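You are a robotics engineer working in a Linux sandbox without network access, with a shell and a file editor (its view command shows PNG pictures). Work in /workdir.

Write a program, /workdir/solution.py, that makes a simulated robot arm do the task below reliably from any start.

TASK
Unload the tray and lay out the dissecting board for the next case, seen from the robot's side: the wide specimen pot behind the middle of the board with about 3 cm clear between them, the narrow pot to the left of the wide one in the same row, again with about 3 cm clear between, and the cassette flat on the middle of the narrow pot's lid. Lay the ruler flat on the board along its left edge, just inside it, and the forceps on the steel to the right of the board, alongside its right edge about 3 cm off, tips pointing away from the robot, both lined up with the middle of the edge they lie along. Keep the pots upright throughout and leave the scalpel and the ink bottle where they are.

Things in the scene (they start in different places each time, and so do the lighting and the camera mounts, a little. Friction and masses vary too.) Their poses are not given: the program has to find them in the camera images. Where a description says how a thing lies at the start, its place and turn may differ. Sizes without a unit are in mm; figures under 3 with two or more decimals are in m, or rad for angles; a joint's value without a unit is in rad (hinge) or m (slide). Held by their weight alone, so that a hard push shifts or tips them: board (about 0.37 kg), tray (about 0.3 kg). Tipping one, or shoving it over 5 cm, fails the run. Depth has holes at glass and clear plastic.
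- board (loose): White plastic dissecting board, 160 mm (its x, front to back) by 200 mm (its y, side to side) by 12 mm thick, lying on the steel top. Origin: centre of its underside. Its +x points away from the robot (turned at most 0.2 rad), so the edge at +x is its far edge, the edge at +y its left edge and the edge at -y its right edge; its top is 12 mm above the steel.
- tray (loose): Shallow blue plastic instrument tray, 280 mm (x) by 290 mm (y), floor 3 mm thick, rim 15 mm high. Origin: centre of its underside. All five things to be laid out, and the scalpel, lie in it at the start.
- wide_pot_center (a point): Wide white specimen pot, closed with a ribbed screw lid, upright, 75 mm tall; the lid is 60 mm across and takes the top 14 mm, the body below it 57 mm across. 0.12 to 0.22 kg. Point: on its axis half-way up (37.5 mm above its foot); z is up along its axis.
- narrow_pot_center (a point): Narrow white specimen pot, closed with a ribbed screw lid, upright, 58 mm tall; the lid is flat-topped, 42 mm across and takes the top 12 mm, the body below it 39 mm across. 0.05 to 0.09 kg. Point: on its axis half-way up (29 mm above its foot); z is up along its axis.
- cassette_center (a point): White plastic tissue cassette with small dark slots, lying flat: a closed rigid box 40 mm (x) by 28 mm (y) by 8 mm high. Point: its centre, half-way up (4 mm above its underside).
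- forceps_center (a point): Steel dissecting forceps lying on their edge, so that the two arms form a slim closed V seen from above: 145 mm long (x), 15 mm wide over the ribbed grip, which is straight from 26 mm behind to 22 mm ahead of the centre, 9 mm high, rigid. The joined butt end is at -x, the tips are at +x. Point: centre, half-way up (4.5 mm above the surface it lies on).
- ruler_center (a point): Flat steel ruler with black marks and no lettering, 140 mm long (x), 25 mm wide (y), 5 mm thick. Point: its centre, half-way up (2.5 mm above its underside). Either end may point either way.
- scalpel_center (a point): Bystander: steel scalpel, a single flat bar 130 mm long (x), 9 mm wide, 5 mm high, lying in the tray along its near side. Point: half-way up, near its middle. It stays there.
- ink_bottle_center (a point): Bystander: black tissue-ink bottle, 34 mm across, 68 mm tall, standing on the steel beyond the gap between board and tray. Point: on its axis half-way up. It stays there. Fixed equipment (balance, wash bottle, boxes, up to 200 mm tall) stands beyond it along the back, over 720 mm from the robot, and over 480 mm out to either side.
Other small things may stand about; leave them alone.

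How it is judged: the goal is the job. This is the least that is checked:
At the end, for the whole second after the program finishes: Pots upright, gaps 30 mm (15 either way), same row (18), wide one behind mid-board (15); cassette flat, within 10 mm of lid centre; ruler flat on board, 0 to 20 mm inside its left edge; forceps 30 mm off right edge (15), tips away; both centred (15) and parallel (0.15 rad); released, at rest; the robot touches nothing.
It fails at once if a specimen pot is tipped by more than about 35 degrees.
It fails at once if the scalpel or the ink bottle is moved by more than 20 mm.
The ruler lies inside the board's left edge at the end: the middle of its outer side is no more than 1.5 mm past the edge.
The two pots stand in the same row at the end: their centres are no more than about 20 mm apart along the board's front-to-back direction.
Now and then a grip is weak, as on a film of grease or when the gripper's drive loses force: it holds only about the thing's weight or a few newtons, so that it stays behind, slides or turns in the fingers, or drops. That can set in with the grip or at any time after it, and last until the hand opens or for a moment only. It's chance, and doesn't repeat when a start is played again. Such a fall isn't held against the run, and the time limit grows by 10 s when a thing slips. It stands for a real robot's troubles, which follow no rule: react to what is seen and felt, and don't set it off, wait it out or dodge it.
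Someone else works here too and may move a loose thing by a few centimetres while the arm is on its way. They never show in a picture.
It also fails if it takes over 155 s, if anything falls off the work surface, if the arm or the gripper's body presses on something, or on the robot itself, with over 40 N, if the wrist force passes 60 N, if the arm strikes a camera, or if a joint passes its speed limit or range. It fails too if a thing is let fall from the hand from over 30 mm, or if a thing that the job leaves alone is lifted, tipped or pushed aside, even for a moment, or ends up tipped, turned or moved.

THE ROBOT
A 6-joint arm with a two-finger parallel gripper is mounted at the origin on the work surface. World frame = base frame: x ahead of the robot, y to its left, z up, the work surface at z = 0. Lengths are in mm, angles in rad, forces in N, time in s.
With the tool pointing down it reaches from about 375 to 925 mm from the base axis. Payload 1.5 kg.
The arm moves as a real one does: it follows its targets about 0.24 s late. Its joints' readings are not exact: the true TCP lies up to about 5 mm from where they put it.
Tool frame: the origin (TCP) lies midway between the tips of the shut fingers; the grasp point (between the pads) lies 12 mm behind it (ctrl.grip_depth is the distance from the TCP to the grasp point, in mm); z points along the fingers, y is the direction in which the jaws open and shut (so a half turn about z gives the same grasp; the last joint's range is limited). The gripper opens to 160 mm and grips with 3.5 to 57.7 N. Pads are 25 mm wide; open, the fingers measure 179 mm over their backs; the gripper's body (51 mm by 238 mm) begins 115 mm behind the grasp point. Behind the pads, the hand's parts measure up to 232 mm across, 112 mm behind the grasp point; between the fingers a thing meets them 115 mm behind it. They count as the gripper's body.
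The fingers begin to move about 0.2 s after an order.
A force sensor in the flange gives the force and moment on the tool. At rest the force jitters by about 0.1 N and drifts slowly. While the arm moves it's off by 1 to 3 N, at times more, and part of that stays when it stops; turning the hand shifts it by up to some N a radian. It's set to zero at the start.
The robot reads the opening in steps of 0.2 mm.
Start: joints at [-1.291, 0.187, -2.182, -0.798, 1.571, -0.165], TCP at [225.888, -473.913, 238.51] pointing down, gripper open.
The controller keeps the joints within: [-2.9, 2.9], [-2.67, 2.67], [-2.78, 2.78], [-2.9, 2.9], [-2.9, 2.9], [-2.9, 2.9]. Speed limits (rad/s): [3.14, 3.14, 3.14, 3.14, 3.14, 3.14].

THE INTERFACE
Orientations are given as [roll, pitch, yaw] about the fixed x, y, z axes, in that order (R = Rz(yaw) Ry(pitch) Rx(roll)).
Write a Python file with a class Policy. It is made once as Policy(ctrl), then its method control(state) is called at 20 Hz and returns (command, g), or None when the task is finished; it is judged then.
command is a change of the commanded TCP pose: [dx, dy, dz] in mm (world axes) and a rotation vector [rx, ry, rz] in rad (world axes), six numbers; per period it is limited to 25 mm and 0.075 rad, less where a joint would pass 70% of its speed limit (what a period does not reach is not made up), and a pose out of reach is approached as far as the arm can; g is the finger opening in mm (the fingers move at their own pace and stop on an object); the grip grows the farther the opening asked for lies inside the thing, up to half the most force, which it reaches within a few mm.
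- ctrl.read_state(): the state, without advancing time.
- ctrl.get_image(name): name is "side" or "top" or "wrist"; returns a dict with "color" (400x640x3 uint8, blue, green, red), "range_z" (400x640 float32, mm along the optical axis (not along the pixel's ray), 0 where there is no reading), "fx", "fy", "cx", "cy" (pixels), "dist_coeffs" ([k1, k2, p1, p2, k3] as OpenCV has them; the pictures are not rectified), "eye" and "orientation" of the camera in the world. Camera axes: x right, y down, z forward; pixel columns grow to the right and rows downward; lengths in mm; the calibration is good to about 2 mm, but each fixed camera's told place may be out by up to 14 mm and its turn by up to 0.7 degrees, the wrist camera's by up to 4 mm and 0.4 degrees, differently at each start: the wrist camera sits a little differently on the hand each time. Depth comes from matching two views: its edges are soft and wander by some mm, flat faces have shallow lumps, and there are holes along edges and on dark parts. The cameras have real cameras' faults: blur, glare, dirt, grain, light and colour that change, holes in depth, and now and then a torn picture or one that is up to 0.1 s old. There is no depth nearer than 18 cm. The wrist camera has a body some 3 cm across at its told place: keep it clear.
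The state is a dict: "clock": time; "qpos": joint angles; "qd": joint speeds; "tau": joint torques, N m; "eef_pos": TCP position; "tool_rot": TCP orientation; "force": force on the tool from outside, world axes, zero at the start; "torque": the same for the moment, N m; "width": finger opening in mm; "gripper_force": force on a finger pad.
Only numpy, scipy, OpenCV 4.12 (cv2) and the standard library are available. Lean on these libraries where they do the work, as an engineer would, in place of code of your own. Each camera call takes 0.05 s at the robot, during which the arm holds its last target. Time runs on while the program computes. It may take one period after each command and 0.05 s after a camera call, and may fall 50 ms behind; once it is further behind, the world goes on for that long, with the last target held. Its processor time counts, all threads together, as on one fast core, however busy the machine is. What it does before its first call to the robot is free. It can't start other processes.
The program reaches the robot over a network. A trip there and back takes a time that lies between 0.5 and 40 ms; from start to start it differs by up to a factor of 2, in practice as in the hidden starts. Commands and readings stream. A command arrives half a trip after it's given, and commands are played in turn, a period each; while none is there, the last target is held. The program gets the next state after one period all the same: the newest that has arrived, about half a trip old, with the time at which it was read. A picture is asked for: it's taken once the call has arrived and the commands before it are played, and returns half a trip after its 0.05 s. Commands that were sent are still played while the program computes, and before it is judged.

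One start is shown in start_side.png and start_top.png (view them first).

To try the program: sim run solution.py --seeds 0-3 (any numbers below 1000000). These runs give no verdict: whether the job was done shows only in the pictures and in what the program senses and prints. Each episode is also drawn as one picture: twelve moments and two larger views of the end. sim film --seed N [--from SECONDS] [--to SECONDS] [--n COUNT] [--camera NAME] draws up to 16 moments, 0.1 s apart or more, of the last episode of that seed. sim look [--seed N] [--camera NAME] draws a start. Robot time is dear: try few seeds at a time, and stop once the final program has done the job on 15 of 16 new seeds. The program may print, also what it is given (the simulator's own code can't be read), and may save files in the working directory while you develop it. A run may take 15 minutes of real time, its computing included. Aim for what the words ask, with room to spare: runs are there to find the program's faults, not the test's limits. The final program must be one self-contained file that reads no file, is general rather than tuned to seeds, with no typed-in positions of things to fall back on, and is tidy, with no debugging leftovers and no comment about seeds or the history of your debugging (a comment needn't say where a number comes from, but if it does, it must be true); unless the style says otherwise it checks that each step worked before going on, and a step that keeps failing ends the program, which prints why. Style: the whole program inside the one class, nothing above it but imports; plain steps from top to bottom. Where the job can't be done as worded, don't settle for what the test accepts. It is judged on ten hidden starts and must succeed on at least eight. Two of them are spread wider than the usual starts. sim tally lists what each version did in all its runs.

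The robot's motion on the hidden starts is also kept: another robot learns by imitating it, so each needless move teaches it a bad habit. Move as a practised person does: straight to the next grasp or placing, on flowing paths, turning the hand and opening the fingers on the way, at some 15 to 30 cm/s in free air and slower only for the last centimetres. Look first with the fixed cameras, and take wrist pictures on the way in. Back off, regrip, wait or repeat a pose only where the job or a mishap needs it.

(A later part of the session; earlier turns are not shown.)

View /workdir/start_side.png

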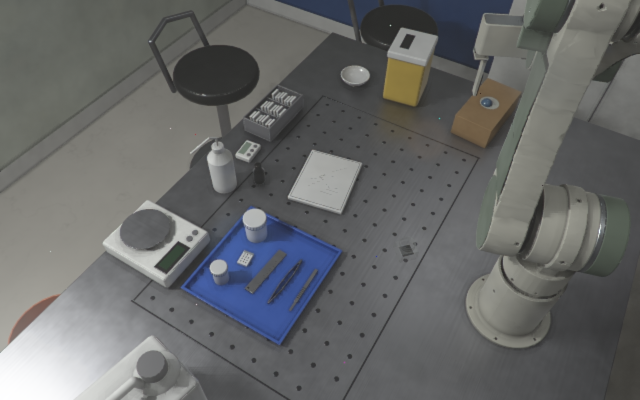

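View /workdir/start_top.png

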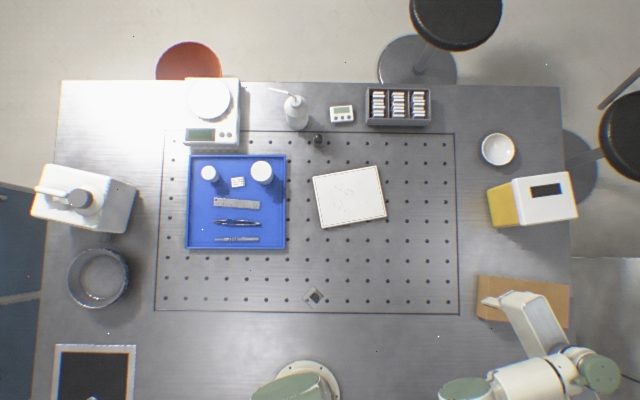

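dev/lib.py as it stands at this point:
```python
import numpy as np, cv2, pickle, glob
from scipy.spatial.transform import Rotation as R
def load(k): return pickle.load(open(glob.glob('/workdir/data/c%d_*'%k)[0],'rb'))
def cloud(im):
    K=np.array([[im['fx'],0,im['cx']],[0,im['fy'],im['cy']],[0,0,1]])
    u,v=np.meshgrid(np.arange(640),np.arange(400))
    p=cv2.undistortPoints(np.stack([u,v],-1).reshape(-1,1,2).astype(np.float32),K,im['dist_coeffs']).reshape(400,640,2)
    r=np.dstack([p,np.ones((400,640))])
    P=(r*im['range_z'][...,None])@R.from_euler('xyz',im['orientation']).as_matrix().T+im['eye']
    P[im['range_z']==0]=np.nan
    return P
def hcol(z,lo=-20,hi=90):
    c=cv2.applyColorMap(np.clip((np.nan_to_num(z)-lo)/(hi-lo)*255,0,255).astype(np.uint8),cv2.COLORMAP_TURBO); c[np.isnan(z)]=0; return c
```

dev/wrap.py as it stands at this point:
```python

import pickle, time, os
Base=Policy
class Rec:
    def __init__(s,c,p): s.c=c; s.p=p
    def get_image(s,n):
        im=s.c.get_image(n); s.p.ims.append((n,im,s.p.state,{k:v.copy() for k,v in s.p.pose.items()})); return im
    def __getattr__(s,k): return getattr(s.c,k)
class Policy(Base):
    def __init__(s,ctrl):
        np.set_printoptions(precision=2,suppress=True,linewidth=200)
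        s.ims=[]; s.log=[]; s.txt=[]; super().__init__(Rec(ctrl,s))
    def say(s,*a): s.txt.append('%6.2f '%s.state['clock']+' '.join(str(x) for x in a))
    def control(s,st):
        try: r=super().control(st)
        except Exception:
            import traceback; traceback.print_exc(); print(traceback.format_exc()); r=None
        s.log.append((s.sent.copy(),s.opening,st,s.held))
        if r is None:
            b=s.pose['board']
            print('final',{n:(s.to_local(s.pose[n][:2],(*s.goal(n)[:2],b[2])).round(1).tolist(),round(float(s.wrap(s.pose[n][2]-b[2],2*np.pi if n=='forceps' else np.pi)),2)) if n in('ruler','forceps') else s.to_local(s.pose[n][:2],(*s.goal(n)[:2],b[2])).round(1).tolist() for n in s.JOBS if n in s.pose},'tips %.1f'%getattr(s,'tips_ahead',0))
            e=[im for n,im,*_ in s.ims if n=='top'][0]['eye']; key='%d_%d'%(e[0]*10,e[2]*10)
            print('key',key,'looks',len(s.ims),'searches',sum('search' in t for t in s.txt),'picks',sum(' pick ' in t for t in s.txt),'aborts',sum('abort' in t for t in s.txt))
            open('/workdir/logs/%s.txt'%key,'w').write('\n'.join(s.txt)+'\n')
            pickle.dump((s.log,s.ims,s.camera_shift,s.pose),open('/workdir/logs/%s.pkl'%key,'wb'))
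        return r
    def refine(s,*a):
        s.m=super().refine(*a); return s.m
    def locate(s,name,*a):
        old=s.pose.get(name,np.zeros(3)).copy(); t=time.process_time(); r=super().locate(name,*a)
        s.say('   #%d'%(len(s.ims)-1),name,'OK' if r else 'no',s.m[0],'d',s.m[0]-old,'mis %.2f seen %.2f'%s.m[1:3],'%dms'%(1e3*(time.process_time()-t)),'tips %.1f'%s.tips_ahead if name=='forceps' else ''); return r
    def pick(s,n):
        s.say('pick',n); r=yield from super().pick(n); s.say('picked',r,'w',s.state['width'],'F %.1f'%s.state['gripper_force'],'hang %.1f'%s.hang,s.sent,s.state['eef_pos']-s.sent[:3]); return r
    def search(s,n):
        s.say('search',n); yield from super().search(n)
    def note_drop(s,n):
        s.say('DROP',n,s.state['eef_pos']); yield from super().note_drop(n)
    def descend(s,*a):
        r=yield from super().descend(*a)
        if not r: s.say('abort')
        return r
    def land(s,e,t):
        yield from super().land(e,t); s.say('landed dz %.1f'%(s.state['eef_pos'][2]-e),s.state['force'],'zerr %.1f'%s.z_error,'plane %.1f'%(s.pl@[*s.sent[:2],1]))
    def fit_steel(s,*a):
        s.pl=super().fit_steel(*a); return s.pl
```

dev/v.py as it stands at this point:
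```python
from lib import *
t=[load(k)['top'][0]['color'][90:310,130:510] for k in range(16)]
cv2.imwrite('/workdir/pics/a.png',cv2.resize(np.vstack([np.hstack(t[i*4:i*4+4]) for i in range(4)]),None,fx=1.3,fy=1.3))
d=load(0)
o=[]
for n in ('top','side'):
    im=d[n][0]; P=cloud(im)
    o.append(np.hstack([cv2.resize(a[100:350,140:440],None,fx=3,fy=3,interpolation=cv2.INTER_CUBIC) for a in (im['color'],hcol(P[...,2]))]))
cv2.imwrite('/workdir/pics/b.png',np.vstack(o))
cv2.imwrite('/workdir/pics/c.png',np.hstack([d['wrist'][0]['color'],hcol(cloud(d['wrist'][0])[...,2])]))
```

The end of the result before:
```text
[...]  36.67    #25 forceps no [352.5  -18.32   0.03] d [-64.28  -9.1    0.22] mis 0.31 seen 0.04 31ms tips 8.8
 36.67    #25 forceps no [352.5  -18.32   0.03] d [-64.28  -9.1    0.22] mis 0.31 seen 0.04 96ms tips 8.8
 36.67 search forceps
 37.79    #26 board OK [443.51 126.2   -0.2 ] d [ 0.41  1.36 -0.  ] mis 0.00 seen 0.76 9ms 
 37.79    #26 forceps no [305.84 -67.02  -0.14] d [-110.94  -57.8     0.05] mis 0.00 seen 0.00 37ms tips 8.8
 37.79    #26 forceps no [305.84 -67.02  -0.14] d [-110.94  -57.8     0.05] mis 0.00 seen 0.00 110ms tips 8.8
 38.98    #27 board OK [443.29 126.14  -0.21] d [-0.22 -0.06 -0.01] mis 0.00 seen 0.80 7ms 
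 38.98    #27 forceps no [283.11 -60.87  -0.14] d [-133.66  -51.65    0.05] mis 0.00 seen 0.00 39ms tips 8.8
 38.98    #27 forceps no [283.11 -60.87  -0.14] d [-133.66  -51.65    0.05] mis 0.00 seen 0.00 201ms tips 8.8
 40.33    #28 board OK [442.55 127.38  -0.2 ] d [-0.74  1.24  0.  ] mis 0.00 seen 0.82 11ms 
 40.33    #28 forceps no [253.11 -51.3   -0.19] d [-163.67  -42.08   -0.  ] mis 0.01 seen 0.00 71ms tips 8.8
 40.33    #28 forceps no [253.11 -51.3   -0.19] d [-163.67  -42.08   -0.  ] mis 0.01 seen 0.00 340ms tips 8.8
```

View /workdir/pics/film_23_1.png

```bash
cd /workdir; cat > dev/tr.py <<'E'
import sys; from lib import *
np.set_printoptions(precision=2,suppress=True,linewidth=200)
log=pickle.load(open('/workdir/logs/%s.pkl'%sys.argv[1],'rb'))[0]
for a,b in zip(sys.argv[2::2],sys.argv[3::2]):
  for p,g,st,h in log:
    if float(a)<=st['clock']<=float(b): print('%.2f'%st['clock'],p,'%.0f'%g,st['eef_pos'],st['force'],'%.1f %.1f'%(st['width'],st['gripper_force']),h)
  print()
E
python3 dev/tr.py 3862_12070 39.7 42.4 23.6 25.6
cat > dev/pl.py <<'E'
import sys; from lib import *
log=pickle.load(open('/workdir/logs/%s.pkl'%sys.argv[1],'rb'))[0]
t=np.array([l[2]['clock'] for l in log]); P=np.array([l[2]['eef_pos'] for l in log]); F=np.array([l[2]['force'] for l in log])
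v=np.linalg.norm(np.gradient(P,t,axis=0),axis=1); yaw=np.array([l[0][3] for l in log]); w=np.array([l[2]['width'] for l in log]); gf=np.array([l[2]['gripper_force'] for l in log])
im=np.full((1100,1900,3),255,np.uint8); sx=1880/t[-1]
for k in range(int(t[-1])+1): cv2.line(im,(int(k*sx),0),(int(k*sx),700),(230,230,230)); k%5 or cv2.putText(im,str(k),(int(k*sx),715),0,.5,(0,0,0))
def pl(y,y0,s,c): cv2.line(im,(0,y0),(1900,y0),(200,200,200)); cv2.polylines(im,[np.c_[t*sx,y0-y*s].astype(np.int32)],False,c,1,cv2.LINE_AA)
pl(v,330,1,(0,0,0)); pl(P[:,2],330,1,(0,0,255)); pl(yaw,430,40,(255,0,0)); pl(w,690,1,(0,150,0)); pl(gf,690,2,(200,0,200)); pl(F[:,2],560,5,(0,100,255))
cv2.polylines(im,[np.c_[950-P[:,1]*1.5,1090-P[:,2]*1.5].astype(np.int32)],False,(0,0,0),1,cv2.LINE_AA)
cv2.imwrite('/workdir/pics/a.png',im)
E
python3 dev/pl.py 3862_12070
```

View /workdir/pics/a.png

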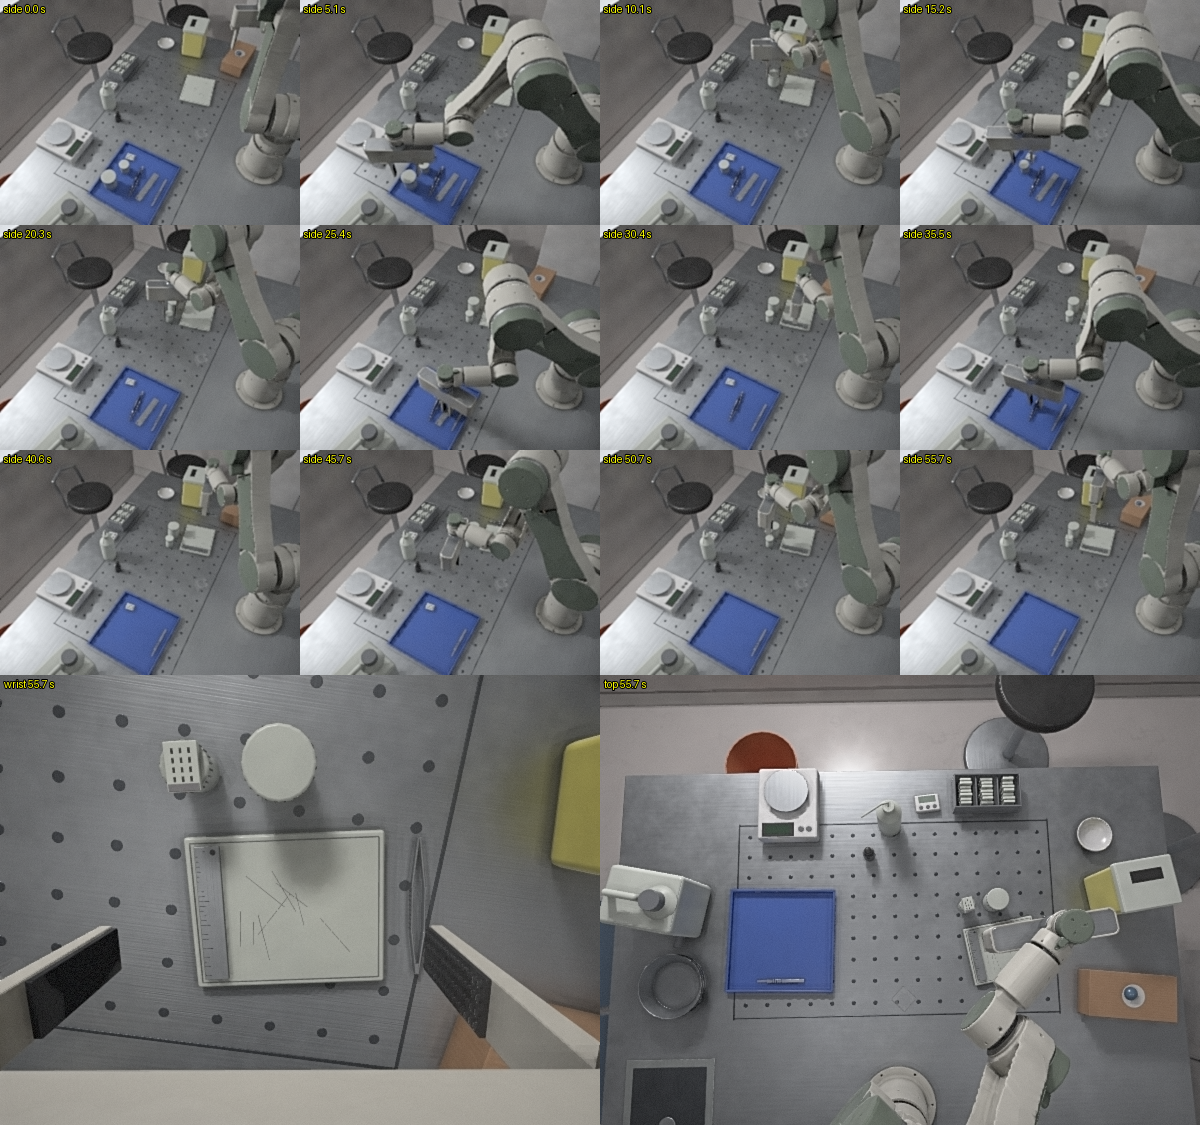

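```text
39.72 [ 429.1  -432.86   91.73    0.18] 5 [ 431.82 -359.59   93.01] [ 1.01  6.12 -0.31] 14.7 28.8 forceps
39.77 [ 428.98 -438.03   91.56    0.17] 5 [ 431.46 -372.4    92.94] [1.52 5.5  0.38] 14.7 28.9 forceps
39.82 [ 428.91 -440.87   91.28    0.17] 5 [ 431.1  -384.97   92.88] [0.32 4.94 0.03] 14.7 28.8 forceps
39.87 [ 428.89 -442.01   90.94    0.16] 5 [ 430.73 -396.96   92.87] [0.45 3.82 0.46] 14.7 28.9 forceps
39.92 [ 428.88 -442.26   90.65    0.16] 5 [ 430.34 -407.84   92.87] [ 1.41  3.3  -0.11] 14.7 28.9 forceps
39.97 [ 428.88 -442.26   90.48    0.16] 5 [ 429.96 -417.14   92.84] [ 1.34  3.55 -0.62] 14.7 28.9 forceps
40.02 [ 428.88 -442.26   90.44    0.16] 5 [ 429.58 -424.52   92.72] [ 1.24  3.3  -1.29] 14.7 28.8 forceps
40.07 [ 428.96 -442.01   90.21    0.16] 5 [ 429.29 -429.97   92.45] [ 1.1   3.26 -0.47] 14.7 28.9 forceps
40.19 [ 429.28 -441.04   89.19    0.17] 5 [ 428.86 -436.93   91.16] [ 1.31  4.21 -0.25] 14.7 28.9 forceps
40.24 [ 429.85 -439.33   86.83    0.17] 5 [ 428.81 -438.16   90.75] [ 1.36  4.75 -0.27] 14.7 28.9 forceps
40.29 [ 430.41 -437.63   82.9     0.17] 5 [ 428.84 -439.08   90.54] [ 0.82  4.55 -0.4 ] 14.7 28.9 forceps
40.34 [ 430.65 -436.85   77.62    0.18] 5 [ 428.96 -439.78   90.45] [ 1.17  4.59 -0.13] 14.7 28.9 forceps
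40.47 [ 430.42 -437.3    71.57    0.17] 5 [ 429.37 -440.03   88.67] [ 1.22  4.84 -0.  ] 14.7 28.8 forceps
40.52 [ 429.98 -438.3    65.28    0.17] 5 [ 429.55 -440.1    87.21] [ 1.4   4.25 -0.37] 14.7 28.9 forceps
40.57 [ 429.67 -439.     58.99    0.17] 5 [ 429.7  -439.46   85.5 ] [ 1.07  4.43 -0.04] 14.7 28.8 forceps
40.62 [ 429.59 -439.19   52.7     0.16] 5 [ 430.23 -439.02   83.51] [1.66 4.74 0.42] 14.7 28.8 forceps
40.67 [ 429.59 -439.19   46.4     0.16] 5 [ 430.64 -438.87   80.51] [1.1  4.27 0.43] 14.7 28.8 forceps
40.72 [ 429.59 -439.19   40.11    0.16] 5 [ 430.63 -438.81   76.13] [1.78 4.77 0.08] 14.7 28.8 forceps
40.77 [ 429.59 -439.19   33.82    0.16] 5 [ 430.36 -438.77   70.71] [1.43 5.23 0.1 ] 14.7 28.9 forceps
40.82 [ 429.59 -439.19   27.53    0.16] 5 [ 430.26 -438.54   64.77] [1.42 4.28 0.56] 14.7 28.9 forceps
40.87 [ 429.59 -439.19   21.48    0.16] 5 [ 430.14 -438.23   58.57] [1.49 4.29 0.38] 14.7 28.8 forceps
40.92 [ 429.59 -439.19   16.03    0.16] 5 [ 429.85 -438.01   52.25] [ 1.64  4.6  -0.02] 14.7 28.9 forceps
40.97 [ 429.59 -439.19   11.44    0.16] 5 [ 429.63 -437.75   45.9 ] [1.59 4.75 0.11] 14.7 28.8 forceps
41.02 [ 429.59 -439.19    7.74    0.16] 5 [ 429.59 -437.7    39.67] [1.01 5.13 0.34] 14.7 28.8 forceps
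41.07 [ 429.59 -439.19    4.89    0.16] 5 [ 429.56 -437.8    33.54] [1.66 4.83 0.19] 14.7 28.9 forceps
41.12 [ 429.59 -439.19    2.83    0.16] 5 [ 429.51 -437.8    27.51] [2.04 4.73 0.15] 14.7 28.9 forceps
41.17 [ 429.59 -439.19    1.5     0.16] 5 [ 429.41 -437.75   21.84] [ 2.    4.21 -0.49] 14.7 28.9 forceps
41.22 [ 429.59 -439.19    0.83    0.16] 5 [ 429.34 -437.87   16.88] [ 1.99  4.37 -0.93] 14.7 28.8 forceps
41.27 [ 429.59 -439.19    0.66    0.16] 5 [ 429.34 -438.12   12.74] [ 1.36  4.88 -0.2 ] 14.7 28.8 forceps
41.32 [ 429.59 -439.19    0.66    0.16] 5 [ 429.39 -438.36    9.36] [ 1.23  4.65 -0.52] 14.7 28.8 forceps
41.37 [ 429.59 -439.19    0.66    0.16] 5 [ 429.44 -438.58    6.72] [1.28 3.93 0.28] 14.7 28.8 forceps
41.42 [ 429.59 -439.19    3.37    0.16] 24 [ 429.57 -439.09    5.07] [0.48 5.36 4.  ] 14.7 28.9 None
41.47 [ 429.59 -439.19    5.17    0.16] 24 [ 429.91 -440.05    4.52] [-0.11  5.13  6.46] 14.7 28.9 None
41.52 [ 429.59 -439.19    5.17    0.16] 24 [ 430.16 -440.48    3.98] [1.14 5.04 5.95] 14.7 28.9 None
41.57 [ 429.59 -439.19    5.17    0.16] 24 [ 430.2  -440.36    3.41] [1.57 5.22 5.72] 14.7 28.8 None
41.62 [ 429.59 -439.19    5.17    0.16] 24 [ 430.2  -440.39    3.52] [0.97 5.36 4.83] 14.7 28.8 None
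41.67 [ 429.59 -439.19    5.45    0.16] 24 [ 430.42 -440.02    3.65] [1.44 5.02 0.28] 16.1 0.0 None
41.72 [ 429.59 -439.19    6.66    0.16] 24 [ 429.97 -439.32    3.43] [ 0.62  4.62 -0.38] 21.0 0.0 None
41.77 [ 429.59 -439.19    9.47    0.16] 24 [ 429.93 -439.24    3.92] [1.18 4.09 0.36] 22.7 0.0 None
41.82 [ 429.59 -439.19   14.16    0.16] 24 [ 430.03 -439.43    4.53] [0.93 4.01 0.75] 23.4 0.0 None
41.87 [ 429.59 -439.19   20.45    0.16] 24 [ 429.98 -439.36    4.88] [1.34 3.75 0.24] 23.6 0.0 None
41.92 [ 429.59 -439.19   27.67    0.16] 24 [ 429.8  -439.08    5.24] [0.93 4.74 0.04] 23.6 0.0 None
41.97 [ 429.59 -439.19   35.17    0.16] 24 [ 429.45 -438.75    6.07] [ 1.39  4.3  -0.25] 23.6 0.0 None
42.02 [ 429.59 -439.19   42.67    0.16] 24 [ 429.14 -438.45    7.9 ] [ 0.75  4.82 -1.02] 23.6 0.0 None
42.07 [ 429.59 -439.19   49.9     0.16] 24 [ 429.03 -438.3    11.16] [ 1.13  4.1  -1.16] 23.6 0.0 None
42.12 [ 429.59 -439.19   56.19    0.16] 24 [ 429.11 -438.42   15.91] [ 1.41  3.83 -0.79] 23.6 0.0 None
42.17 [ 429.59 -439.19   60.87    0.16] 24 [ 429.34 -438.79   21.93] [ 1.    4.12 -0.3 ] 23.6 0.0 None
42.22 [ 429.59 -439.19   63.69    0.16] 24 [ 429.65 -439.22   28.73] [ 0.98  4.45 -0.22] 23.6 0.0 None
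42.27 [ 429.59 -439.19   65.17    0.16] 130 [ 429.96 -439.59   35.85] [1.5  4.44 0.41] 23.6 0.0 None

23.60 [392.5  321.24  50.92  -1.71] 45 [392.6  318.06  58.68] [-1.83 -0.46  0.16] 45.1 0.0 None
23.65 [392.63 321.21  45.96  -1.71] 45 [392.35 319.03  58.43] [-2.29 -0.65  0.15] 45.1 0.0 None
23.77 [392.54 321.12  40.26  -1.71] 45 [392.32 320.08  56.27] [-1.73 -0.6   0.7 ] 45.1 0.0 None
23.82 [392.35 321.    34.35  -1.71] 45 [392.37 320.18  54.5 ] [-0.63 -1.18  0.18] 45.1 0.0 None
23.88 [392.22 320.92  28.44  -1.71] 45 [392.37 320.24  52.86] [-1.95 -0.59  0.36] 45.1 0.0 None
23.93 [392.19 320.9   22.74  -1.71] 45 [392.86 320.73  51.14] [-1.77 -0.51  0.81] 45.1 0.0 None
23.98 [392.19 320.9   17.62  -1.71] 45 [393.32 321.06  48.37] [-1.25 -0.04  1.19] 45.1 0.0 None
24.02 [392.19 320.9   13.26  -1.71] 45 [393.35 321.14  44.3 ] [-1.47  0.08  0.58] 45.1 0.0 None
24.07 [392.19 320.9    9.71  -1.71] 45 [393.03 321.03  39.29] [-2.04 -0.55  0.47] 45.1 0.0 None
24.12 [392.19 320.9    6.92  -1.71] 45 [392.65 320.82  33.84] [-1.79 -0.89  0.69] 45.1 0.0 None
24.18 [392.19 320.9    4.87  -1.71] 45 [392.37 320.65  28.39] [-1.91 -0.41  1.3 ] 45.1 0.0 None
24.23 [392.19 320.9    3.53  -1.71] 45 [392.16 320.52  23.17] [-2.11 -0.24  0.23] 45.1 0.0 None
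24.27 [392.19 320.9    2.87  -1.71] 45 [391.98 320.42  18.37] [-1.44 -0.62  0.6 ] 45.1 0.0 None
24.32 [392.19 320.9    2.7   -1.71] 45 [391.84 320.34  14.18] [-1.5  -0.64  0.04] 45.1 0.0 None
24.38 [392.19 320.9    2.7   -1.71] 45 [391.82 320.32  10.81] [-1.65 -0.3  -0.17] 45.1 0.0 None
24.43 [392.19 320.9    2.7   -1.71] 45 [391.88 320.4    8.22] [-1.47 -0.87 -0.4 ] 45.1 0.0 None
24.48 [392.19 320.9    2.7   -1.71] 45 [391.93 320.54   6.35] [-1.69 -0.81 -0.48] 45.1 0.0 None
24.52 [392.19 320.9    2.7   -1.71] 45 [392.03 320.66   5.12] [-1.28 -0.42 -0.57] 45.1 0.0 None
24.57 [392.19 320.9    2.7   -1.71] 45 [392.17 320.8    4.4 ] [-1.77 -0.75 -0.07] 45.1 0.0 None
24.62 [392.19 320.9    2.3   -1.71] 45 [392.32 320.93   4.02] [-1.85 -0.11 -0.17] 45.1 0.0 None
24.68 [392.19 320.9    1.9   -1.71] 45 [392.43 321.03   3.81] [-1.57 -0.39 -0.  ] 45.1 0.0 None
24.73 [392.19 320.9    1.9   -1.71] 45 [392.5  321.09   3.67] [-1.59 -0.25  0.56] 45.1 0.0 None
24.77 [392.19 320.9    1.9   -1.71] 45 [392.52 321.1    3.59] [-2.31 -0.99  2.45] 45.1 1.0 None
24.82 [392.19 320.9    3.25  -1.71] 15 [392.56 321.13   3.55] [-3.65 -1.33  4.25] 45.1 2.0 None
24.88 [392.19 320.9    4.15  -1.71] 15 [392.74 321.23   3.52] [-4.33 -1.92  6.62] 45.1 3.2 None
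24.93 [392.19 320.9    4.15  -1.71] 15 [392.92 321.34   3.5 ] [-4.94 -2.13  8.82] 45.1 4.4 None
24.98 [392.19 320.9    4.15  -1.71] 15 [393.02 321.4    3.5 ] [-4.79 -2.22  9.29] 45.1 4.7 None
25.02 [392.19 320.9    4.15  -1.71] 15 [393.01 321.4    3.51] [-4.03 -1.89  8.54] 45.1 4.1 None
25.07 [392.19 320.9    4.15  -1.71] 15 [393.06 321.44   3.54] [-1.51 -0.24  2.4 ] 43.6 1.3 None
25.12 [392.19 320.9    4.15  -1.71] 15 [393.   321.24   3.56] [-1.14 -0.31  0.63] 36.9 0.3 None
25.18 [392.19 320.9    4.15  -1.71] 15 [392.68 321.16   3.59] [-1.1  -0.31  0.73] 27.7 0.1 None
25.23 [392.19 320.9    4.43  -1.71] 15 [392.47 321.16   3.61] [-1.95 -0.36 -0.17] 24.6 28.9 ruler
25.27 [392.19 320.9    5.65  -1.71] 15 [392.41 321.04   3.67] [-1.77 -0.58  0.04] 24.6 28.8 ruler
25.32 [392.19 320.9    8.48  -1.71] 15 [392.52 321.12   3.85] [-1.09 -0.41 -0.22] 24.6 28.8 ruler
25.38 [392.19 320.9   13.21  -1.71] 15 [392.53 321.16   3.98] [-2.04 -0.28 -0.65] 24.6 28.8 ruler
25.43 [392.19 320.65  19.54  -1.71] 15 [392.48 321.09   4.09] [-1.85 -0.01 -0.27] 24.6 28.8 ruler
25.48 [392.19 319.53  26.82  -1.71] 15 [392.23 320.93   4.38] [-1.49  0.01 -0.73] 24.6 28.8 ruler
25.52 [392.19 316.75  34.38  -1.72] 15 [391.84 320.73   5.22] [-1.57 -0.47 -1.45] 24.6 28.8 ruler
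25.57 [392.18 311.66  41.93  -1.73] 15 [391.51 320.5    7.11] [-1.9  -0.34 -1.32] 24.6 28.8 ruler
```

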